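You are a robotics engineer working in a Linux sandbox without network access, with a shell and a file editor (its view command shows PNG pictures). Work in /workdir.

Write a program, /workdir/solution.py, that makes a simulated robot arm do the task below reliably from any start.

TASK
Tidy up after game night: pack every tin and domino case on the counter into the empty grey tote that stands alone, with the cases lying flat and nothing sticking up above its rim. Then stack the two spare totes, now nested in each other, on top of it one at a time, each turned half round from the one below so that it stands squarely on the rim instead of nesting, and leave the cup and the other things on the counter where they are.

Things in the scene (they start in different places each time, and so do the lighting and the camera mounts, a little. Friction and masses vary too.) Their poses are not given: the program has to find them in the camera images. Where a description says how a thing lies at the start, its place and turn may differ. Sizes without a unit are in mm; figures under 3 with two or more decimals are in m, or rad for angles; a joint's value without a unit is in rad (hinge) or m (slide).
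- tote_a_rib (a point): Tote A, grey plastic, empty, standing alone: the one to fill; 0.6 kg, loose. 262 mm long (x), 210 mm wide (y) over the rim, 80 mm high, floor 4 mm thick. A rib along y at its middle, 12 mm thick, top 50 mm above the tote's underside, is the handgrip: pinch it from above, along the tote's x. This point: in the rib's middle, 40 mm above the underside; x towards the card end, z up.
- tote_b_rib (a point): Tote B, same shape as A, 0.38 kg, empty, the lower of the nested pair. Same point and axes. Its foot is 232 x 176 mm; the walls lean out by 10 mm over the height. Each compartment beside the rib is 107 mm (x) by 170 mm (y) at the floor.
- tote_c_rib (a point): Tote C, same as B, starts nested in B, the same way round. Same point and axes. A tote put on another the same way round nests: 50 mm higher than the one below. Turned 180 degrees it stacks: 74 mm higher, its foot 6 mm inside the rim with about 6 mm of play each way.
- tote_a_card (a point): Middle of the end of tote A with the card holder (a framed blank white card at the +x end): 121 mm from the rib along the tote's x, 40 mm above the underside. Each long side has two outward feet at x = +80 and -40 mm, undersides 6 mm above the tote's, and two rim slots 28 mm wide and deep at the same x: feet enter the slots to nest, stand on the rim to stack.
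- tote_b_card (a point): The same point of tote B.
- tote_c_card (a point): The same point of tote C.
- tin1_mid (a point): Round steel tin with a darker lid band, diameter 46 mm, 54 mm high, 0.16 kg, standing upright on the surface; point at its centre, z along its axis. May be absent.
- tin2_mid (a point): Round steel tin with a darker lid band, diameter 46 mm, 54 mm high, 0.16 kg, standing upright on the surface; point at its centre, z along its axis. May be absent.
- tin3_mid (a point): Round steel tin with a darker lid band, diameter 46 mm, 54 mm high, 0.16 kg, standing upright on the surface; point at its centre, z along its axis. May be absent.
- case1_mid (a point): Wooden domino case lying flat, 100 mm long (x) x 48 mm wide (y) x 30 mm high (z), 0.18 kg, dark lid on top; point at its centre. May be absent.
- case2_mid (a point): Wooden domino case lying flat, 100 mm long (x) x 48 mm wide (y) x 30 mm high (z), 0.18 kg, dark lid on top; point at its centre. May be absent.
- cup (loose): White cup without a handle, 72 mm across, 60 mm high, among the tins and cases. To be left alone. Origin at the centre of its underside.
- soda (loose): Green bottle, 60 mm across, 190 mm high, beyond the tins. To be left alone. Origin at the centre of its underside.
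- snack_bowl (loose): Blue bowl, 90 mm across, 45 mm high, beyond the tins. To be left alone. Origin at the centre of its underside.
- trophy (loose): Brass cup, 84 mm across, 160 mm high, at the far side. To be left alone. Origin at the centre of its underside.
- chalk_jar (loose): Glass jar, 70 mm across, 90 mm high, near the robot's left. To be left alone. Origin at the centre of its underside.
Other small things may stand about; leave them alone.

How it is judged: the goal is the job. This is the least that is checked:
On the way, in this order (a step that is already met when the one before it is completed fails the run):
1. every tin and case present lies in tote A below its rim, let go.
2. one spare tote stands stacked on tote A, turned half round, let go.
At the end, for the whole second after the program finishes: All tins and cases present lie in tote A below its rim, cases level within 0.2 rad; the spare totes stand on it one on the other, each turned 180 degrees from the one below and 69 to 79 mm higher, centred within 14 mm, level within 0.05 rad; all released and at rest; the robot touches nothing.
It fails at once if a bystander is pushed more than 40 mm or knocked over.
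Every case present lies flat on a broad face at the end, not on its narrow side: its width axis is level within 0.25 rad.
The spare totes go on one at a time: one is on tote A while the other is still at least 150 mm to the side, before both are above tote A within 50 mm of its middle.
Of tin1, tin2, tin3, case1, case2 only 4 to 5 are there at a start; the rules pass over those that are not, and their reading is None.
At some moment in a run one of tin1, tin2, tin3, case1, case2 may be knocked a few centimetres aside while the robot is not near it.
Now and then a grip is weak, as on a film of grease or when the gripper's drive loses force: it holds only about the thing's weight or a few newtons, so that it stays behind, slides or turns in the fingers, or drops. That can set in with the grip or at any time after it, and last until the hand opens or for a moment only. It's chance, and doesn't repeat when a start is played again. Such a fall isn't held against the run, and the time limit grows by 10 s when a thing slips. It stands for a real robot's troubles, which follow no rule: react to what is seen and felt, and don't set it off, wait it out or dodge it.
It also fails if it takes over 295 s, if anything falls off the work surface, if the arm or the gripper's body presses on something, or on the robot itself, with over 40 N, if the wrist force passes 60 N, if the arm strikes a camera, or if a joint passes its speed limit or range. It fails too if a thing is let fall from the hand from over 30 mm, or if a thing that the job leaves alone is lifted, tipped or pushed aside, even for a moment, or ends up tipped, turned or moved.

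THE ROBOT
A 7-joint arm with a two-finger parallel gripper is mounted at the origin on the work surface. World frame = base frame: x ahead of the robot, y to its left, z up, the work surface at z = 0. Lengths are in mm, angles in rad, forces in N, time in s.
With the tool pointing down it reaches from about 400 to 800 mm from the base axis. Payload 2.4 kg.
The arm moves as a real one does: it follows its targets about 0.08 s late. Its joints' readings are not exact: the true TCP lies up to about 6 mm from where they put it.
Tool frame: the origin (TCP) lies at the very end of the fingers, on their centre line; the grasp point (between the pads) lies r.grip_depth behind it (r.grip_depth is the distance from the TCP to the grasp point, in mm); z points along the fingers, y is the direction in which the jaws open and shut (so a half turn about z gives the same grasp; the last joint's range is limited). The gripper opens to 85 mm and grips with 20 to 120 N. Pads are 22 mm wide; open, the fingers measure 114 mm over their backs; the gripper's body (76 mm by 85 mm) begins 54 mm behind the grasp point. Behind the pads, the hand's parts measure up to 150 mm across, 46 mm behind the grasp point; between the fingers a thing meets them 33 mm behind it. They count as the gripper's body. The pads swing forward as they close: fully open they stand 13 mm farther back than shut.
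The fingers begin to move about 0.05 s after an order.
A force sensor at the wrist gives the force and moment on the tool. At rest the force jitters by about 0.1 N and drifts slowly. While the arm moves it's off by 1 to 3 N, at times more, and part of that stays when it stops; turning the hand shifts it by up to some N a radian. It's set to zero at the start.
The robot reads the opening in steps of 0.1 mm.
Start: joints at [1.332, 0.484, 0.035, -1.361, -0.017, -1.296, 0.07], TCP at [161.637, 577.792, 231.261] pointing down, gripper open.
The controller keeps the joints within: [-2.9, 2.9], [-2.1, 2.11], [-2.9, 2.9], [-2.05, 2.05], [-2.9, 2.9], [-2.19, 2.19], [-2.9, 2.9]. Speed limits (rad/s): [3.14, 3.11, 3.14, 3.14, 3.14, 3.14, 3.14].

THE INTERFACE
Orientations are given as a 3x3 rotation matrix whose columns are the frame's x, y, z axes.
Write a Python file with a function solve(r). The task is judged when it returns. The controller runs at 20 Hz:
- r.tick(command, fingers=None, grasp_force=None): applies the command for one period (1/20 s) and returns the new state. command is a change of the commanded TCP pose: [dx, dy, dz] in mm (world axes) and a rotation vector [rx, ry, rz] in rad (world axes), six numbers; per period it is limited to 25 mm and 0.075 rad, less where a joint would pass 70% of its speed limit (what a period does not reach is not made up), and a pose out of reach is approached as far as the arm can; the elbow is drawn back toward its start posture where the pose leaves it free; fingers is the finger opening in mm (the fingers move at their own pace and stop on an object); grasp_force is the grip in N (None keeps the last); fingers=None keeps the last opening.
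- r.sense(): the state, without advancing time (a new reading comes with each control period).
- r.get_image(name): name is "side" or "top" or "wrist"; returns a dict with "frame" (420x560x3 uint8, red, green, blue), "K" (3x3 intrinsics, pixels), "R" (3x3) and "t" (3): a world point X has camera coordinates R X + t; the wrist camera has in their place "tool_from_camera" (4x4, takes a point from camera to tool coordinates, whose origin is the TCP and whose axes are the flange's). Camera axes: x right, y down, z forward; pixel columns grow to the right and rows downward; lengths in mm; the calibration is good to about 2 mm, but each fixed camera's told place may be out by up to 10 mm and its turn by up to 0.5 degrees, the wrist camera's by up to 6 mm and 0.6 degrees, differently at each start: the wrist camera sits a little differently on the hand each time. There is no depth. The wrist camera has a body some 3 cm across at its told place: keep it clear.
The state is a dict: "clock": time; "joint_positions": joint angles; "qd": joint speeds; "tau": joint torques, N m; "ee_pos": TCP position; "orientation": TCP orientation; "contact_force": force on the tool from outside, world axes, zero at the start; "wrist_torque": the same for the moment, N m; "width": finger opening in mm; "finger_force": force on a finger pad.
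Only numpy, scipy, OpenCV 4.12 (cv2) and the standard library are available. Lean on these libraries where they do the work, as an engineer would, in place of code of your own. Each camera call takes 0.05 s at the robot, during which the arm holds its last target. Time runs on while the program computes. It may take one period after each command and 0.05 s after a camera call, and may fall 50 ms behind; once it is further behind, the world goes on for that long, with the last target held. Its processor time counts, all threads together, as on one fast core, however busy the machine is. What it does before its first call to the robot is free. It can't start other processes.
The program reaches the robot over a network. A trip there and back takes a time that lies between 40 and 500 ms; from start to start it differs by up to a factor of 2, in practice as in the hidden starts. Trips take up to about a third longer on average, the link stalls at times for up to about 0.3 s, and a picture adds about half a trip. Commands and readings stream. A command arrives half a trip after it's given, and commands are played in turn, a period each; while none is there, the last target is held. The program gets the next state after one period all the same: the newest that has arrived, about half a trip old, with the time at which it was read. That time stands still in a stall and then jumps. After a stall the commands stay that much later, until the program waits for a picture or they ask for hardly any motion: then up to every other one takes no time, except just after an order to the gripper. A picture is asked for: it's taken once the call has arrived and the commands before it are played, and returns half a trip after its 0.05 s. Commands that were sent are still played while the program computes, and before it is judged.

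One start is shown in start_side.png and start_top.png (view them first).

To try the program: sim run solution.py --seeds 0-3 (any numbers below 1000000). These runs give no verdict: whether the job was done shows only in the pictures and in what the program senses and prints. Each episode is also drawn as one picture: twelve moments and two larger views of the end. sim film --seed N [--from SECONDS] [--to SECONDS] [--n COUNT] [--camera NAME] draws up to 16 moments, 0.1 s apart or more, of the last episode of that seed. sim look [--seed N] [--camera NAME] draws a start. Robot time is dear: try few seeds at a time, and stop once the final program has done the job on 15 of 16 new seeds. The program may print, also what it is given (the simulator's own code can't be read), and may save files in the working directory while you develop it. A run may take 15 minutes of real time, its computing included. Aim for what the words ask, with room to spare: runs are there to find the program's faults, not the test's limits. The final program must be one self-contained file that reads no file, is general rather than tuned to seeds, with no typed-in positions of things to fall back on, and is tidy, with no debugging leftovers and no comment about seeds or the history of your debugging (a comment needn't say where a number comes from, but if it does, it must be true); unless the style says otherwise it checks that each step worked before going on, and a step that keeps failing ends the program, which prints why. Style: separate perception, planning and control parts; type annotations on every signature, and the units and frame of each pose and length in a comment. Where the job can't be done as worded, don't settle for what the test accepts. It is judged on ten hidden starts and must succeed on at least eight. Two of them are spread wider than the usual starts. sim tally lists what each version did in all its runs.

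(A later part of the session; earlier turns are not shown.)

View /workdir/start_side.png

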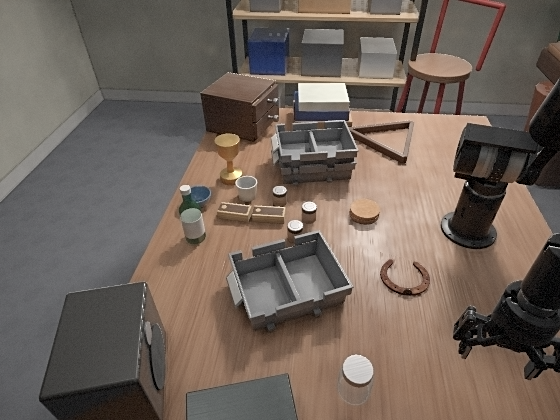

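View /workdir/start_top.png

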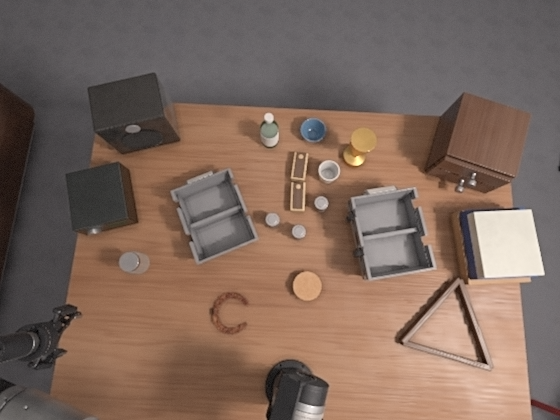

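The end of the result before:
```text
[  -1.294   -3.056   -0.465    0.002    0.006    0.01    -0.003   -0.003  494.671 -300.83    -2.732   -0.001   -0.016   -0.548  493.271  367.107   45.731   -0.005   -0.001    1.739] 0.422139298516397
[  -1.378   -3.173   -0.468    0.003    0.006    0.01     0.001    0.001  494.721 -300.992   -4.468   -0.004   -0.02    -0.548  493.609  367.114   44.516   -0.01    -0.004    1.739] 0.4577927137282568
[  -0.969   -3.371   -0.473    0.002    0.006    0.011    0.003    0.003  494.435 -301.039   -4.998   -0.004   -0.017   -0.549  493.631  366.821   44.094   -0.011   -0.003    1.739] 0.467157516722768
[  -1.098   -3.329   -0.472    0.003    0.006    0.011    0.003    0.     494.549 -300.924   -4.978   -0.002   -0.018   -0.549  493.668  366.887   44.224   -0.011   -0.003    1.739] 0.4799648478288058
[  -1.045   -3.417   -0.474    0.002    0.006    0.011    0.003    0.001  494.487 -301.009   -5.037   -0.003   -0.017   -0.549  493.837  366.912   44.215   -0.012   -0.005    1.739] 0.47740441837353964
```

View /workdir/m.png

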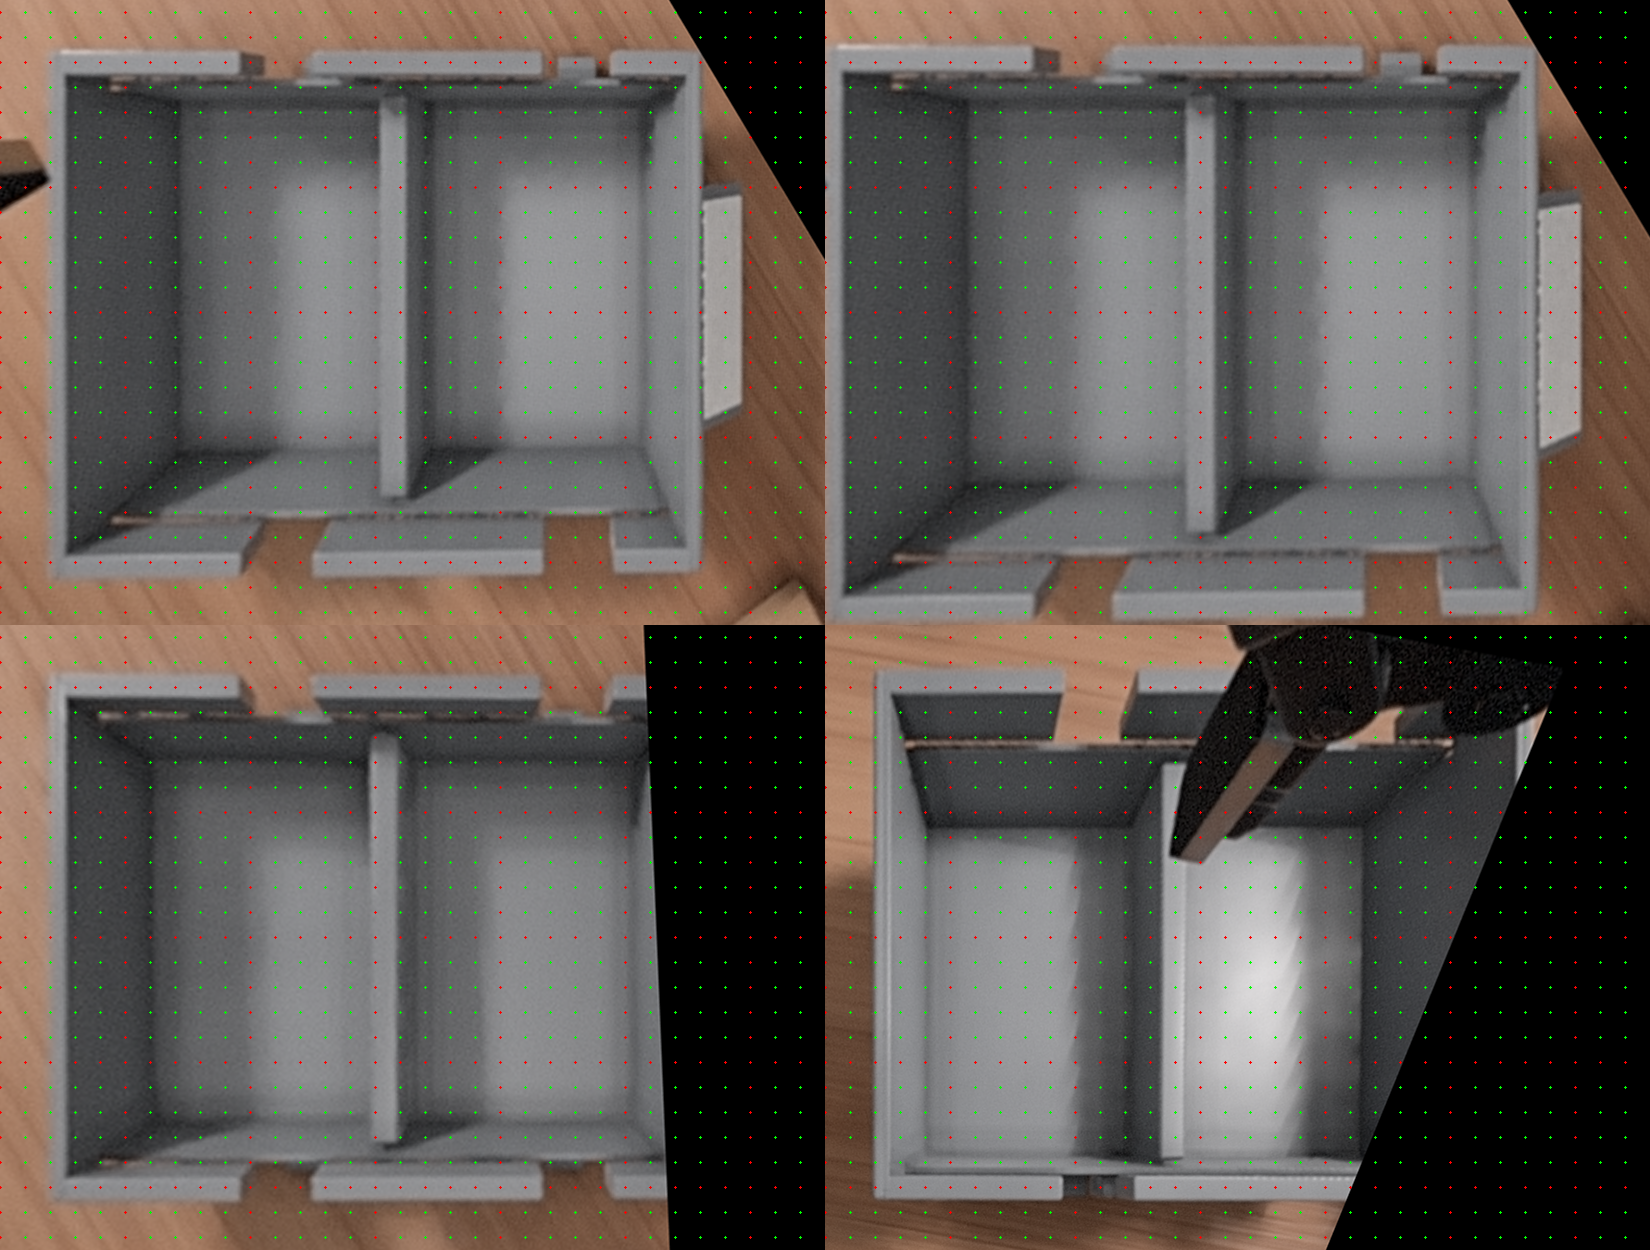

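```bash
cd /workdir; cat > probe1.py <<'E'
import pickle
def solve(r):
    D={n:r.get_image(n) for n in('top','side','wrist')};D['s']=r.sense()
    k='%d'%abs(D['top']['t'][0]*1000);print(k,D['s']['clock'])
    pickle.dump(D,open(f'd/s_{k}.pkl','wb'))
E
cat > probe2.py <<'E'
import numpy as np,cv2
from scipy.spatial.transform import Rotation as Ro
def solve(r):
    np.set_printoptions(precision=2,suppress=True,linewidth=200)
    def show(t):
        s=r.sense();R=s['orientation'];print(t,s['clock'],s['ee_pos'],'yaw %.2f'%np.arctan2(R[1,0],R[0,0]),R[:2,2],s['joint_positions'],s['contact_force'],s['width'],s['finger_force'])
    def mv(d,n,**k):
        for u in np.diff((1-np.cos(np.linspace(0,np.pi,n+1)))/2):r.tick(np.array(d)*u,**k)
        for i in range(8):r.tick(np.zeros(6))
    for i in range(16):r.tick(np.zeros(6),fingers=0,grasp_force=30);s=r.sense();print(s['width'],round(s['finger_force'],1),end='; ')
    mv([-30,-80,-218,0,0,0],30);show('low');f0=r.sense()['contact_force'][2]
    for i in range(100):
        s=r.tick([0,0,-.25,0,0,0])
        if s['contact_force'][2]-f0>1:show(i)
        if s['contact_force'][2]-f0>12:break
    for i in range(12):r.tick(np.zeros(6));show('h')
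    mv([0,0,30,0,0,0],10)
    for i in range(3):mv([-10,-38,0,0,0,0],10);show('in')
    mv([30,100,270,0,0,0],30);p=r.sense()['ee_pos']
    mv([550-p[0],-p[1],0,0,0,-1.3-2.6],90);show('t')
    for i in range(4):mv([0,0,0,0,0,-.15],8);show('t')
E
sim run probe1.py --seeds 1-12 | grep -v -e peaks -e drawn -e printed | paste - - ; sim run probe2.py --seeds 0
```

```text
seed 1: ran (1.76 s)	    97202 0.425
seed 2: ran (1.82 s)	    115453 0.5
seed 3: ran (1.87 s)	    66141 0.525
seed 4: ran (1.77 s)	    28082 0.4417
seed 5: ran (1.92 s)	    117506 0.6
seed 6: ran (1.72 s)	    44324 0.3917
seed 7: ran (1.73 s)	    17989 0.4
seed 8: ran (1.74 s)	    102890 0.4083
seed 9: ran (1.86 s)	    91072 0.5167
seed 10: ran (1.84 s)	    39332 0.5
seed 11: ran (1.82 s)	    43984 0.475
seed 12: ran (1.69 s)	    106753 0.3667
12 run	
seed 0: ran (21.97 s)
  peaks (forces smoothed over 0.04 s; joint_speed as a share of its limit): {'wrist_N': 22.0, 'joint_speed': 0.39}
  printed:
    85.38600000000001 0.0; 85.38600000000001 0.0; 84.01800000000001 0.0; 76.608 0.0; 69.76800000000001 0.0; 63.84000000000001 0.0; 62.7 0.0; 49.02 0.0; 41.382000000000005 0.0; 33.516000000000005 0.0; 25.536 0.0; 16.188000000000002 0.0; 8.436 0.0; 1.14 0.0; 0.0 0.0; 0.0 0.0; low 2.6583 [131.66 497.6   13.44] yaw 1.30 [ 0. -0.] [ 1.4   0.6  -0.02 -1.82  0.02 -0.72  0.06] [0.05 0.15 0.04] 0.0 0.0
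    70 6.2167 [131.69 498.06  -3.36] yaw 1.30 [0. 0.] [ 1.41  0.63 -0.04 -1.82  0.04 -0.69  0.05] [-0.82 -0.58  7.39] 0.0 3.696428226248827
    71 6.2583 [131.69 498.06  -3.36] yaw 1.30 [0. 0.] [ 1.41  0.63 -0.04 -1.82  0.04 -0.69  0.05] [-0.83 -0.53  8.13] 0.0 4.092245069914497
    72 6.3167 [131.69 498.05  -3.37] yaw 1.30 [0. 0.] [ 1.41  0.63 -0.04 -1.82  0.04 -0.69  0.05] [-1.11 -1.36 10.18] 0.0 5.14061065914575
    73 6.3667 [131.7  498.06  -3.39] yaw 1.30 [0. 0.] [ 1.41  0.63 -0.04 -1.82  0.04 -0.69  0.05] [-1.7  -1.75 13.96] 0.0 6.973024606704712
    h 6.4083 [131.7  498.06  -3.4 ] yaw 1.30 [0. 0.] [ 1.41  0.63 -0.04 -1.82  0.04 -0.69  0.05] [-1.78 -2.   15.85] 0.0 7.963715549558401
    h 6.4583 [131.71 498.06  -3.41] yaw 1.30 [0. 0.] [ 1.41  0.63 -0.04 -1.82  0.04 -0.69  0.05] [-2.21 -2.66 18.58] 0.0 9.363368013873696
    h 6.5167 [131.71 498.06  -3.43] yaw 1.30 [0. 0.] [ 1.41  0.63 -0.04 -1.82  0.04 -0.69  0.05] [-2.6  -3.13 21.8 ] 0.0 10.932477256574202
    h 6.5583 [131.7  498.06  -3.43] yaw 1.30 [0. 0.] [ 1.41  0.63 -0.04 -1.82  0.04 -0.69  0.05] [-2.57 -3.31 21.78] 0.0 10.969810595124727
    h 6.6167 [131.71 498.06  -3.43] yaw 1.30 [0. 0.] [ 1.41  0.63 -0.04 -1.82  0.04 -0.69  0.05] [-2.48 -2.86 21.46] 0.0 10.721786800859263
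    h 6.6583 [131.71 498.06  -3.42] yaw 1.30 [0. 0.] [ 1.41  0.63 -0.04 -1.82  0.04 -0.69  0.05] [-2.5  -2.94 21.22] 0.0 10.546561102746637
    h 6.7083 [131.71 498.06  -3.43] yaw 1.30 [0. 0.] [ 1.41  0.63 -0.04 -1.82  0.04 -0.69  0.05] [-2.64 -2.98 20.53] 0.0 10.34834709003917
    h 6.7667 [131.7  498.06  -3.42] yaw 1.30 [0. 0.] [ 1.41  0.63 -0.04 -1.82  0.04 -0.69  0.05] [-2.33 -3.08 20.31] 0.0 10.136365278158337
    h 6.8083 [131.71 498.06  -3.42] yaw 1.30 [0. 0.] [ 1.41  0.63 -0.04 -1.82  0.04 -0.69  0.05] [-2.17 -3.1  19.91] 0.0 9.989362126216292
    h 6.8667 [131.7  498.06  -3.42] yaw 1.30 [0. 0.] [ 1.41  0.63 -0.04 -1.82  0.04 -0.69  0.05] [-2.34 -2.83 19.53] 0.0 9.801620022626594
    h 6.9083 [131.71 498.06  -3.43] yaw 1.30 [0. 0.] [ 1.41  0.63 -0.04 -1.82  0.04 -0.69  0.05] [-2.62 -2.72 21.22] 0.0 10.660101589228361
    h 6.9583 [131.71 498.05  -3.43] yaw 1.30 [0. 0.] [ 1.41  0.63 -0.04 -1.82  0.04 -0.69  0.05] [-2.41 -2.51 21.1 ] 0.0 10.587934000991481
    in 8.7583 [121.58 459.39  25.02] yaw 1.30 [ 0. -0.] [ 1.44  0.52 -0.07 -1.92  0.05 -0.7   0.04] [ 0.13  0.3  -0.04] 0.0 0.0
    in 9.6667 [111.69 421.49  25.19] yaw 1.30 [0. 0.] [ 1.49  0.47 -0.12 -2.02  0.09 -0.65  0.01] [-0.27 -0.21 -0.08] 0.0 0.0
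    in 10.5667 [101.51 384.42  24.49] yaw 1.30 [0. 0.] [ 1.76  0.52 -0.44 -2.04  0.36 -0.65 -0.21] [-0.18 -0.05 -0.01] 0.0 0.0
    t 17.3583 [550.19   0.31 295.1 ] yaw -2.60 [0. 0.] [ 0.37  0.47 -0.47 -1.31  0.21 -1.41  2.52] [-3.48 -5.24 -0.13] 0.0 0.0
    t 18.1667 [550.08   0.1  294.78] yaw -2.75 [0. 0.] [ 0.33  0.45 -0.4  -1.32  0.17 -1.41  2.69] [-3.34 -4.36  0.08] 0.0 0.0
    t 18.9667 [549.95  -0.37 294.71] yaw -2.90 [ 0. -0.] [ 0.35  0.45 -0.42 -1.32  0.18 -1.41  2.83] [-3.82 -3.97 -0.06] 0.0 0.0
    t 19.7667 [550.36   1.02 294.6 ] yaw -3.05 [ 0. -0.] [ 0.48  0.55 -0.67 -1.27  0.33 -1.43  2.89] [-3.69 -3.66  0.1 ] 0.0 0.0
    t 20.5667 [549.86  -0.25 294.85] yaw 3.08 [0. 0.] [ 0.59  0.7  -0.98 -1.22  0.56 -1.5   2.89] [-3.79 -3.19  0.01] 0.0 0.0
seed 0 drawn, picture: /workdir/pics/film_14_0.png
1 run
```

```bash
cd /workdir; i=1; for k in 97202 115453 66141 28082 117506 44324 17989 102890 91072 39332 43984 106753; do mv d/s_$k.pkl d/s$i.pkl; i=$((i+1)); done
mkdir -p src; cat > src/0_head.py <<'E'
"""Pack the tins and domino cases into the lone tote, then stack the two spare totes on it.

Lengths are in mm, angles in rad, forces in N and times in s. A pose is a 4x4 matrix that takes
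points from a body's own frame to the world (the robot's base frame) unless a comment names
another frame. Totes have their origin in the middle of the underside with x towards the card;
tins and cases have theirs at their centre; the hand has the TCP frame.
"""
from __future__ import annotations

import itertools
from dataclasses import dataclass, field, replace
from typing import Any, Callable, Sequence

import cv2
import numpy as np
from scipy.optimize import least_squares
from scipy.spatial.transform import Rotation

cv2.setNumThreads(1)
Array = np.ndarray

# ======================================================================================
# Geometry
# ======================================================================================

HALF = {"tin": np.array([23.0, 23.0, 27.0]),    # mm, half sizes in the thing's own frame
        "case": np.array([50.0, 24.0, 15.0])}
RIM_OUT = (131.0, 105.0)     # mm, tote frame: half sizes over the rim
RIM_IN = (123.0, 95.5)       # mm, tote frame: half sizes inside the rim
FLOOR_IN = (113.0, 85.0)     # mm, tote frame: half sizes of the floor
RIM_Z, FLOOR_Z = 80.0, 4.0   # mm, tote frame
RIB_Z, RIB_HALF = 50.0, 6.0  # mm, tote frame: the rib's top and half its thickness
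NEST_RISE, STACK_RISE = 50.0, 74.0  # mm from one tote's underside to the next
OPEN = 85.0                  # mm, the widest finger opening
DOWN = np.diag([1.0, -1.0, -1.0, 1.0])  # turns an upright frame into one that points down


class Failure(Exception):
    """A step that cannot be completed; the message says why."""


def planar(x: float = 0.0, y: float = 0.0, z: float = 0.0, yaw: float = 0.0) -> Array:
    """Upright pose at (x, y, z) mm, turned by yaw about z."""
    c, s = np.cos(yaw), np.sin(yaw)
    return np.array([[c, -s, 0, x], [s, c, 0, y], [0, 0, 1, z], [0, 0, 0, 1.0]])


def offset(step: Sequence[float]) -> Array:
    """Pose from a translation (mm) followed by a rotation vector (rad)."""
    pose = np.eye(4)
    pose[:3, :3] = cv2.Rodrigues(np.array(step[3:], float))[0]
    pose[:3, 3] = step[:3]
    return pose


def raised(pose: Array, dz: float) -> Array:
    """The pose moved up by dz mm."""
    return planar(z=dz) @ pose


def at_height(pose: Array, z: float) -> Array:
    """The pose moved straight up or down to the world height z mm."""
    return raised(pose, z - pose[2, 3])


def apply(pose: Array, points: Array) -> Array:
    """Points (..., 3) mm taken from the pose's own frame to its parent frame."""
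    return points @ pose[:3, :3].T + pose[:3, 3]


def inverse(pose: Array) -> Array:
    return np.linalg.inv(pose)


def wrap(angle: float) -> float:
    return (angle + np.pi) % (2 * np.pi) - np.pi


def yaw_of(pose: Array) -> float:
    return float(np.arctan2(pose[1, 0], pose[0, 0]))


def tilt_of(pose: Array) -> float:
    """Angle between the pose's z axis and the vertical, whichever end is up."""
    return float(np.arccos(min(abs(pose[2, 2]), 1.0)))


def levelled(pose: Array) -> Array:
    return planar(*pose[:3, 3], yaw_of(pose))


def apart(a: Array, b: Array) -> float:
    """Horizontal distance in mm between two poses."""
    return float(np.linalg.norm(a[:2, 3] - b[:2, 3]))


def grid(*axes: Sequence[float]) -> Array:
    """All combinations of the given values, one a row."""
    return np.stack(np.meshgrid(*axes, indexing="ij"), -1).reshape(-1, len(axes)).astype(float)


def span(reach: float, step: float) -> Array:
    """Values from -reach to reach, with zero among them."""
    return step * np.arange(-round(reach / step), round(reach / step) + 1)


@dataclass(eq=False)
class Thing:
    """A tin, a case, a tote, or a bystander (taken as an upright cylinder)."""
    kind: str
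    pose: Array                                                 # world
    half: Array = field(default_factory=lambda: np.zeros(3))    # mm, own frame; unused for totes
    score: float = 0.0                                          # how well the picture matches, to 1


E
cat > src/1_percep.py <<'E'
# ======================================================================================
# Perception
# ======================================================================================

GREY, RED = 0, 1  # picture planes: GREY is near zero on wood in any light, RED shows wood tones


class View:
    """A picture with its calibration."""

    def __init__(self, frame: Array, intrinsics: Array, pose: Array) -> None:
        self.frame, self.intrinsics = frame, np.asarray(intrinsics, float)
        self.pose = pose  # the camera in the world
        self.rgb = cv2.GaussianBlur(frame.astype(np.float32), (0, 0), 0.7)
        red, blue = self.rgb[..., 0], self.rgb[..., 2]
        self.planes = np.dstack([2.2 * (blue - 0.58 * red), red])
        self.clear = np.ones(frame.shape[:2], np.float32)  # 0 where the hand is in the way

    def project(self, points: Array) -> Array:
        """Pixels of world points (..., 3) mm."""
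        ray = apply(inverse(self.pose), points) @ self.intrinsics.T
        return ray[..., :2] / np.maximum(ray[..., 2:], 1.0)

    def hide(self, points: Array) -> None:
        """Marks the convex hull of world points (mm) as covered."""
        cv2.fillConvexPoly(self.clear, cv2.convexHull(self.project(points).astype(np.int32)), 0.0)


def sample(image: Array, pixels: Array) -> Array:
    """Interpolated values at pixels (rows, columns, 2); zero outside the picture."""
    pixels = pixels.astype(np.float32)
    return np.concatenate([cv2.remap(image, pixels[i:i + 30000], None, cv2.INTER_LINEAR)
                           for i in range(0, len(pixels), 30000)])


@dataclass
class Outline:
    """Points on a thing's visible edges, in its own frame."""
    points: Array  # (n, 3) mm
    along: Array   # (n, 3) unit vectors along the edge
    bright: Array  # (n, 3) unit vectors towards the edge's brighter side
    plane: int     # the picture plane in which the edges show


def edge(start: Sequence[float], end: Sequence[float], bright: Sequence[float],
         step: float) -> Array:
    """Outline rows (point, along, bright) about step mm apart on a straight edge."""
    run = np.subtract(end, start)
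    count = max(round(np.linalg.norm(run) / step), 1)
    points = np.add(start, np.outer((np.arange(count) + 0.5) / count, run))
    return np.c_[points, np.tile(np.r_[run / np.linalg.norm(run), bright], (count, 1))]


def disc(centre: Sequence[float], radius: float, count: int) -> Array:
    """Outline rows round a bright disc that faces z."""
    angle = np.linspace(0, 2 * np.pi, count, endpoint=False)
    out = np.c_[np.cos(angle), np.sin(angle), np.zeros(count)]
    return np.c_[np.add(centre, radius * out), np.cross([0, 0, 1], out), -out]


def outline(rows: list[Array], plane: int) -> Outline:
    return Outline(*np.hsplit(np.vstack(rows), 3), plane)


def tote_outline(step: float) -> Outline:
    """Both edges of the rim and of the rib, and the ends of the rim slots."""
    rows = []
    for s in (1, -1):
        for x, z, bright, y in ((RIM_OUT[0], RIM_Z, -s, 102), (RIM_IN[0], RIM_Z, s, 92),
                                (RIB_HALF, RIB_Z, -s, 80)):
            rows.append(edge((s * x, -y, z), (s * x, y, z), (bright, 0, 0), step))
        for (a, b), (y, bright) in itertools.product(((-121, -56), (-24, 64), (96, 121)),
                                                     ((RIM_OUT[1], -s), (RIM_IN[1], s))):
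            rows.append(edge((a, s * y, RIM_Z), (b, s * y, RIM_Z), (0, bright, 0), step))
        for x, bright in ((-54, -1), (-26, 1), (66, -1), (94, 1)):
            rows.append(edge((x, s * 97, RIM_Z), (x, s * 104, RIM_Z), (bright, 0, 0), step / 3))
    return outline(rows, GREY)


def case_outline() -> Outline:
    """The light frame round three sides of the dark lid, and the light spot on the lid."""
    rows = [disc((35, 0, 15), 8.0, 8),
            edge((-50, -21, 15), (-50, 21, 15), (1, 0, 0), 8),
            edge((-43, -14, 15), (-43, 14, 15), (-1, 0, 0), 4)]
    for s in (1, -1):
        rows.append(edge((-47, 24 * s, 15), (47, 24 * s, 15), (0, -s, 0), 12))
        rows.append(edge((-40, 17 * s, 15), (47, 17 * s, 15), (0, s, 0), 7))
    return outline(rows, RED)


OUTLINES = {"tote": tote_outline(7.0), "case": case_outline(),
            "tin": outline([disc((0, 0, 27), 23.0, 28)], GREY)}
SPARSE_TOTE = tote_outline(28.0)


def match(view: View, shape: Outline, poses: Array, gap: float) -> Array:
    """For poses (n, 4, 4): the share of the outline with the right contrast gap mm either side."""
    camera = view.intrinsics @ inverse(view.pose)[:3]
    maps = (camera @ poses).astype(np.float32)
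    values = []
    for side in (gap, -gap):
        points = np.c_[shape.points + side * shape.bright, np.ones(len(shape.points))]
        ray = (maps.reshape(-1, 4) @ points.T.astype(np.float32)).reshape(len(poses), 3, -1)
        pixels = np.dstack([ray[:, 0] / ray[:, 2], ray[:, 1] / ray[:, 2]])
        values.append(sample(view.planes[..., shape.plane], pixels))
    seen = sample(view.clear, pixels)
    contrast = np.tanh((values[0] - values[1]) / 25.0) * seen
    return contrast.sum(1) / np.maximum(seen.sum(1), 0.75 * seen.shape[1])


def around(pose: Array, shifts: Array, turns: Sequence[float]) -> Array:
    """Copies (n, 4, 4) of a pose, turned about the vertical and shifted by world shifts (mm)."""
    poses = np.tile(np.eye(4), (len(turns), len(shifts), 1, 1))
    poses[:, :, :3, :3] = np.array([(planar(yaw=a) @ pose)[:3, :3] for a in turns])[:, None]
    poses[:, :, :3, 3] = pose[:3, 3] + shifts
    return poses.reshape(-1, 4, 4)


def best_match(view: View, shape: Outline, poses: Array, gap: float) -> tuple[Array, float]:
    scores = match(view, shape, poses, gap)
    return poses[scores.argmax()], float(scores.max())


def trace(view: View, shape: Outline, pose: Array, reach: float) -> tuple[Array, Array, Array]:
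    """Edges within reach pixels of an outline: its points (own frame), pixels, pixel normals."""
    pixels = view.project(apply(pose, shape.points))
    normal = (view.project(apply(pose, shape.points + shape.along)) - pixels)[:, ::-1] * [1, -1]
    bright = view.project(apply(pose, shape.points + shape.bright)) - pixels
    normal *= (np.sign((normal * bright).sum(1)) / (np.linalg.norm(normal, axis=1) + 1e-9))[:, None]
    steps = span(reach + 0.75, 0.25)
    line = pixels[:, None] + normal[:, None] * steps[:, None]
    profile = cv2.GaussianBlur(sample(view.planes[..., shape.plane], line), (7, 1), 1.5)
    slope, steps = profile[:, 6:] - profile[:, :-6], steps[3:-3]
    peak = slope.argmax(1)
    good = (slope.max(1) > 7) & (abs(steps[peak]) < reach) & (sample(view.clear, line).min(1) > 0.9)
    return shape.points[good], (pixels + normal * steps[peak, None])[good], normal[good]


def refine(view: View, shape: Outline, pose: Array, freedom: Sequence[float],
           reaches: Sequence[float] = (5.0, 2.5)) -> Array:
    """Fits an outline to the picture. freedom: the expected errors (mm, rad) on its own axes."""
    for reach in reaches:
        points, pixels, normal = trace(view, shape, pose, reach)

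        def residuals(x: Array) -> Array:
            moved = view.project(apply(pose @ offset(x * freedom), points))
            return np.r_[((moved - pixels) * normal).sum(1), 0.3 * x]

        fit = least_squares(residuals, np.zeros(6), loss="soft_l1", f_scale=0.5, max_nfev=12)
        pose = pose @ offset(fit.x * freedom)
    return pose


def peaks(values: Array, places: Array, least: float, spacing: float, most: int) -> list[int]:
    """Indices of the highest values over least whose places (n, 2) are spacing mm apart."""
    values, found = values.copy(), []
    while len(found) < most and values.max() > least:
        found.append(int(values.argmax()))
        values[np.linalg.norm(places - places[found[-1]], axis=1) < spacing] = -np.inf
    return found


def in_reach(points: Array) -> Array:
    """Whether world points (..., 2 or 3) mm lie on the part of the counter that the arm serves."""
    radius = np.hypot(points[..., 0], points[..., 1])
    return (radius > 340) & (radius < 840) & (points[..., 0] > 0.4 * radius)


def find_totes(top: View, side: View, heights: Sequence[float]) -> list[Thing]:
    """Uppermost totes with the underside at one of the heights (mm), best first.

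    The poses are good to about a centimetre, and may be out by half a turn."""
    xs, ys = np.arange(100, 960, 6.0), np.arange(-840, 840, 6.0)
    places = grid(xs, ys, [RIM_Z])
    rgb = sample(top.rgb, top.project(places).reshape(len(xs), len(ys), 2))
    grey = (np.ptp(rgb, axis=2) < 0.2 * rgb.max(2)).astype(np.uint8)
    grey = cv2.morphologyEx(grey, cv2.MORPH_CLOSE, np.ones((3, 3), np.uint8))
    share = cv2.GaussianBlur(grey.astype(np.float32), (0, 0), 12).ravel()
    share *= in_reach(places) & (np.hypot(*places.T[:2]) < 780)
    coarse, fine = grid(span(42, 6), span(42, 6), [0]), grid(span(6, 2), span(6, 2), [0])
    totes = []
    for index in peaks(share, places[:, :2], 0.55, 130, 6):
        for z in heights:
            guess = planar(*places[index, :2], z)
            turns = np.arange(0, np.pi, 0.07)
            pose, _ = best_match(top, SPARSE_TOTE, around(guess, coarse, turns), 4.5)
            turns = np.r_[span(0.06, 0.02), span(0.06, 0.02) + np.pi]
            pose, score = best_match(top, OUTLINES["tote"], around(pose, fine, turns), 3.5)
            shifts = grid(span(18, 3), span(18, 3), [0])
            _, support = best_match(side, OUTLINES["tote"], around(pose, shifts, [0]), 3.5)
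            totes.append(Thing("tote", pose, score=(2 * score + support) / 3))
    scores, centres = np.array([t.score for t in totes]), np.array([t.pose[:2, 3] for t in totes])
    return [totes[i] for i in peaks(scores, centres, 0.2, 180, 3)] if totes else []


def find_bystanders(top: View, side: View) -> list[Thing]:
    """The bottle, the trophy and the bowl by their colour in both views, and the cup by its rim."""
    def green(r: Array, g: Array, b: Array) -> Array:
        return (g > 1.08 * r) & (g > 1.04 * b)

    def brass(r: Array, g: Array, b: Array) -> Array:
        return (g - b > 0.28 * r) & (g > 0.6 * r)

    def blue(r: Array, g: Array, b: Array) -> Array:
        return (b > 1.3 * r) & (g > 0.4 * r + 0.4 * b)

    places = grid(np.arange(380, 960, 5.0), np.arange(-400, 400, 5.0), [0])
    found = []
    for colour, radius, height, levels in ((green, 30, 190, (15, 100, 115, 130, 150)),
                                           (brass, 42, 160, (10, 50, 100, 125, 150)),
                                           (blue, 45, 45, (25, 40))):  # mm
        column = places[:, None] + grid([0], [0], levels)
        votes = sum(sample(cv2.GaussianBlur(colour(*cv2.split(v.rgb)).astype(np.float32),
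                                            (0, 0), radius / 8), v.project(column)).mean(1)
                    for v in (top, side))
        if votes.max() > 0.4:
            found.append(Thing("bystander", planar(*places[votes.argmax(), :2], height / 2),
                               np.array([radius + 8, radius + 8, height / 2]), votes.max() / 2))
    return found


def template(kind: str, step: float) -> Array:
    """How a thing looks from above at step mm a pixel; rows run along its x."""
    if kind == "case":
        x, y = np.meshgrid(span(55, step / 3), span(29, step / 3), indexing="ij")
        image = np.where((abs(x) < 50) & (abs(y) < 24), 1.0, 0.35)
        image[(x > -43) & (x < 50) & (abs(y) < 17) & (np.hypot(x - 35, y) > 8)] = 0.0
    else:
        radius = CUP_HALF[0] if kind == "cup" else HALF["tin"][0]
        distance = np.hypot(*np.meshgrid(span(radius + 11, step / 3), span(radius + 11, step / 3)))
        image = (distance < radius) - 0.25 * (distance < radius - 5) * (kind == "cup")
    image = cv2.GaussianBlur(image.astype(np.float32), (0, 0), 1.8)
    return np.ascontiguousarray(image[image.shape[0] // 2 % 3::3, image.shape[1] // 2 % 3::3])


def find_upright(view: View, kind: str, base: float, centre: Array, reach: float) -> list[Thing]:
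    """Tins, cases or cups that stand at world height base, within reach mm of centre (world xy)."""
    half, step = CUP_HALF if kind == "cup" else HALF[kind], 2.5
    axis = span(reach + 60, step)
    places = grid(centre[0] + axis, centre[1] + axis, [base + 2 * half[2]])
    pixels = view.project(places).reshape(len(axis), len(axis), 2)
    image = sample(view.planes[..., RED if kind == "case" else GREY], pixels)
    pattern, middle = template(kind, step), (len(axis) // 2, len(axis) // 2)
    border = [(n // 2, n // 2) for n in pattern.shape]
    best, yaws = np.zeros_like(image), np.zeros_like(image)
    for yaw in np.arange(0, 2 * np.pi, np.pi / 22) if kind == "case" else [0.0]:
        turn = cv2.getRotationMatrix2D(middle, -np.degrees(yaw), 1.0)
        scores = cv2.matchTemplate(cv2.warpAffine(image, turn, image.shape), pattern,
                                   cv2.TM_CCOEFF_NORMED)
        scores = cv2.warpAffine(np.pad(scores, border), turn, image.shape,
                                flags=cv2.WARP_INVERSE_MAP | cv2.INTER_NEAREST)
        yaws[scores > best] = yaw
        best = np.maximum(best, scores)
    usable = cv2.blur(sample(view.clear, pixels), (21, 21)).ravel() > 0.9
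    scores = best.ravel() * (usable & in_reach(places))
    return [Thing(kind, planar(*places[i, :2], base + half[2], yaws.flat[i]), half, scores[i])
            for i in peaks(scores, places[:, :2], 0.5, 1.7 * half[1], 6)]


E
sed -i 's/^RIM_OUT = /CUP_HALF = np.array([36.0, 36.0, 30.0])          # mm, half sizes of the cup\n&/' src/0_head.py
cat > dv.py <<'E'
import numpy as np,cv2,pickle,time,os
os.system('cat src/*.py > solution.py')
from solution import *
np.set_printoptions(precision=2,suppress=True,linewidth=200)
def fixed(im):
    T=np.eye(4);T[:3,:3]=im['R'];T[:3,3]=im['t'];return View(im['frame'],im['K'],inverse(T))
def draw(v,things,sc=2,shape=None):
    im=cv2.resize(v.frame[...,::-1],None,fx=sc,fy=sc,interpolation=cv2.INTER_CUBIC)
    for t in things:
        P=shape.points if shape else OUTLINES[t.kind].points if t.kind in OUTLINES else np.vstack([disc((0,0,s*t.half[2]),t.half[0],20)[:,:3] for s in(1,-1)])
        for u in v.project(apply(t.pose,P)):cv2.circle(im,tuple(np.round((u+.5)*sc-.5).astype(int).tolist()),1,(0,255,0),-1)
        u=v.project(t.pose[:3,3])*sc;cv2.putText(im,'%s%.2f'%(t.kind[:2],t.score),(int(u[0])-20,int(u[1])+{'cup':14,'case':-14}.get(t.kind,0)),0,.45,(0,0,255),1)
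    return im
def mont(ims,n,f='m.png'):
    ims=list(ims)
    while len(ims)%n: ims.append(ims[0]*0)
    cv2.imwrite(f,np.vstack([np.hstack(ims[i:i+n]) for i in range(0,len(ims),n)]))
E
cat > a2.py <<'E'
from dv import *
out=[]
for k in range(1,13):
    D=pickle.load(open(f'd/s{k}.pkl','rb'));top,side=fixed(D['top']),fixed(D['side'])
    t0=time.time();T=find_totes(top,side,(0,50));t1=time.time();B=find_bystanders(top,side);t2=time.time()
    I=sum([find_upright(top,kd,0,np.array([580,0]),260) for kd in('tin','case','cup')],[]);t3=time.time()
    print(k,np.diff([t0,t1,t2,t3]),[(t.pose[:3,3],round(yaw_of(t.pose),2),round(t.score,2)) for t in T],'\n   ',[(b.pose[:2,3],round(float(b.score),2)) for b in B],'\n   ',' '.join('%s %.2f'%(i.kind,i.score) for i in I))
    out.append(draw(top,T+B+[i for i in I if i.score>.7])[180:600,240:960])
mont(out,3)
E
python3 a2.py
```

View /workdir/m.png

```text
1 [0.3  0.05 0.12] [(array([ 498., -244.,   50.]), -0.71, 0.58), (array([514., 264.,   0.]), 0.23, 0.57), (array([ 472., -666.,    0.]), -1.46, 0.29)] 
    [(array([810., 180.]), 0.32), (array([ 790., -160.]), 0.34), (array([815.,  40.]), 0.65)] 
    tin 0.97 tin 0.96 tin 0.71 tin 0.66 tin 0.61 tin 0.60 case 0.94 case 0.83 case 0.63 case 0.57 case 0.56 case 0.55 cup 0.91 cup 0.83 cup 0.78 cup 0.70 cup 0.67 cup 0.57
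2 [0.31 0.06 0.12] [(array([576., 330.,  50.]), -2.98, 0.69), (array([ 542., -260.,    0.]), -0.39, 0.55), (array([ 484., -634.,    0.]), -1.48, 0.33)] 
    [(array([ 800., -160.]), 0.38), (array([880., -30.]), 0.64)] 
    tin 0.96 tin 0.96 tin 0.95 tin 0.59 tin 0.56 tin 0.56 case 0.85 case 0.78 case 0.64 case 0.62 case 0.54 case 0.54 cup 0.92 cup 0.62 cup 0.59 cup 0.59 cup 0.57 cup 0.55
3 [0.44 0.05 0.11] [(array([494., 350.,   0.]), 0.16, 0.72), (array([ 494., -354.,   50.]), -2.32, 0.62), (array([ 476., -646.,    0.]), 1.68, 0.27)] 
    [(array([ 815., -155.]), 0.44), (array([795., -30.]), 0.7)] 
    tin 0.96 tin 0.96 tin 0.96 tin 0.77 tin 0.65 tin 0.59 case 0.83 case 0.54 case 0.51 case 0.50 cup 0.94 cup 0.81 cup 0.74 cup 0.56 cup 0.54 cup 0.54
4 [0.26 0.06 0.12] [(array([488., 292.,  50.]), -2.04, 0.62), (array([ 550., -284.,    0.]), -0.52, 0.61), (array([ 466., -678.,    0.]), -1.48, 0.32)] 
    [(array([790., 150.]), 0.44), (array([ 800., -170.]), 0.41), (array([805.,   0.]), 0.62)] 
    tin 0.97 tin 0.96 tin 0.72 tin 0.64 tin 0.63 tin 0.62 case 0.87 case 0.81 case 0.61 case 0.60 case 0.54 case 0.52 cup 0.95 cup 0.85 cup 0.78 cup 0.65 cup 0.56 cup 0.54
5 [0.3  0.06 0.14] [(array([502., 366.,   0.]), -0.22, 0.73), (array([ 494., -258.,   50.]), -2.7, 0.56), (array([ 468., -628.,    0.]), 1.66, 0.35)] 
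    [(array([775., 145.]), 0.22), (array([ 790., -180.]), 0.55), (array([850., -35.]), 0.56)] 
    tin 0.97 tin 0.96 tin 0.96 tin 0.67 tin 0.61 tin 0.59 case 0.83 case 0.82 case 0.68 case 0.56 case 0.56 case 0.56 cup 0.92 cup 0.82 cup 0.76 cup 0.58 cup 0.55 cup 0.54
6 [0.42 0.06 0.12] [(array([504., 322.,  50.]), -0.83, 0.63), (array([ 518., -366.,    0.]), -0.08, 0.59), (array([ 448., -668.,    0.]), -3.02, 0.25)] 
    [(array([780., 190.]), 0.24), (array([ 790., -165.]), 0.64), (array([830.,  25.]), 0.41)] 
    tin 0.96 tin 0.96 tin 0.96 tin 0.64 tin 0.62 tin 0.61 case 0.82 cup 0.94 cup 0.83 cup 0.73 cup 0.63 cup 0.58 cup 0.57
7 [0.35 0.06 0.12] [(array([540., 278.,   0.]), -0.43, 0.72), (array([ 500., -244.,   50.]), 2.13, 0.63), (array([ 478., -634.,    0.]), 1.68, 0.33)] 
    [(array([790., 165.]), 0.23), (array([ 825., -145.]), 0.41), (array([815.,  10.]), 0.68)] 
    tin 0.97 tin 0.97 tin 0.96 tin 0.79 tin 0.63 tin 0.60 case 0.78 case 0.69 case 0.59 case 0.57 case 0.53 case 0.52 cup 0.93 cup 0.78 cup 0.64 cup 0.60 cup 0.56 cup 0.55
8 [0.29 0.06 0.12] [(array([ 492., -312.,    0.]), 0.37, 0.73), (array([534., 336.,  50.]), -0.55, 0.72), (array([ 472., -642.,    0.]), 1.66, 0.28)] 
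    [(array([ 770., -225.]), 0.42), (array([845.,  -5.]), 0.37)] 
    tin 0.97 tin 0.96 tin 0.96 tin 0.70 tin 0.63 tin 0.59 case 0.84 case 0.59 case 0.57 case 0.56 case 0.53 case 0.52 cup 0.92 cup 0.78 cup 0.77 cup 0.56 cup 0.56 cup 0.55
9 [0.28 0.06 0.13] [(array([584., 272.,   0.]), 0.26, 0.59), (array([ 582., -314.,   50.]), 2.73, 0.51), (array([ 484., -664.,    0.]), 1.66, 0.32)] 
    [(array([ 770., -195.]), 0.43), (array([825.,  20.]), 0.59)] 
    tin 0.96 tin 0.96 tin 0.96 tin 0.62 tin 0.61 tin 0.60 case 0.88 case 0.53 case 0.52 case 0.51 case 0.50 case 0.50 cup 0.90 cup 0.83 cup 0.78 cup 0.56 cup 0.55 cup 0.54
10 [0.31 0.06 0.13] [(array([560., 306.,  50.]), 2.12, 0.61), (array([ 498., -330.,    0.]), -0.22, 0.55), (array([ 472., -664.,    0.]), 1.66, 0.31)] 
    [(array([ 790., -200.]), 0.39), (array([850., -20.]), 0.49)] 
    tin 0.96 tin 0.96 tin 0.65 tin 0.59 tin 0.59 tin 0.59 case 0.93 case 0.81 case 0.53 case 0.53 case 0.53 case 0.52 cup 0.95 cup 0.83 cup 0.74 cup 0.55 cup 0.55 cup 0.55
11 [0.31 0.06 0.11] [(array([ 464., -324.,    0.]), -0.59, 0.67), (array([490., 292.,  50.]), -2.16, 0.66), (array([ 470., -684.,    0.]), -1.46, 0.3)] 
    [(array([815., 105.]), 0.22), (array([ 765., -140.]), 0.42), (array([840.,  15.]), 0.28)] 
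    tin 0.97 tin 0.96 tin 0.96 tin 0.71 tin 0.70 tin 0.66 case 0.80 case 0.57 case 0.56 case 0.54 case 0.52 cup 0.93 cup 0.83 cup 0.79 cup 0.59 cup 0.58 cup 0.57
12 [0.29 0.06 0.12] [(array([ 550., -260.,   50.]), -2.32, 0.73), (array([542., 340.,   0.]), -0.34, 0.7), (array([ 446., -650.,    0.]), -3.07, 0.24)] 
    [(array([805., 130.]), 0.22), (array([ 770., -170.]), 0.22), (array([780.,  20.]), 0.74)] 
    tin 0.98 tin 0.96 tin 0.96 tin 0.69 tin 0.64 tin 0.62 case 0.82 case 0.66 case 0.63 case 0.59 case 0.57 case 0.56 cup 0.93 cup 0.80 cup 0.80 cup 0.59 cup 0.56 cup 0.56
```

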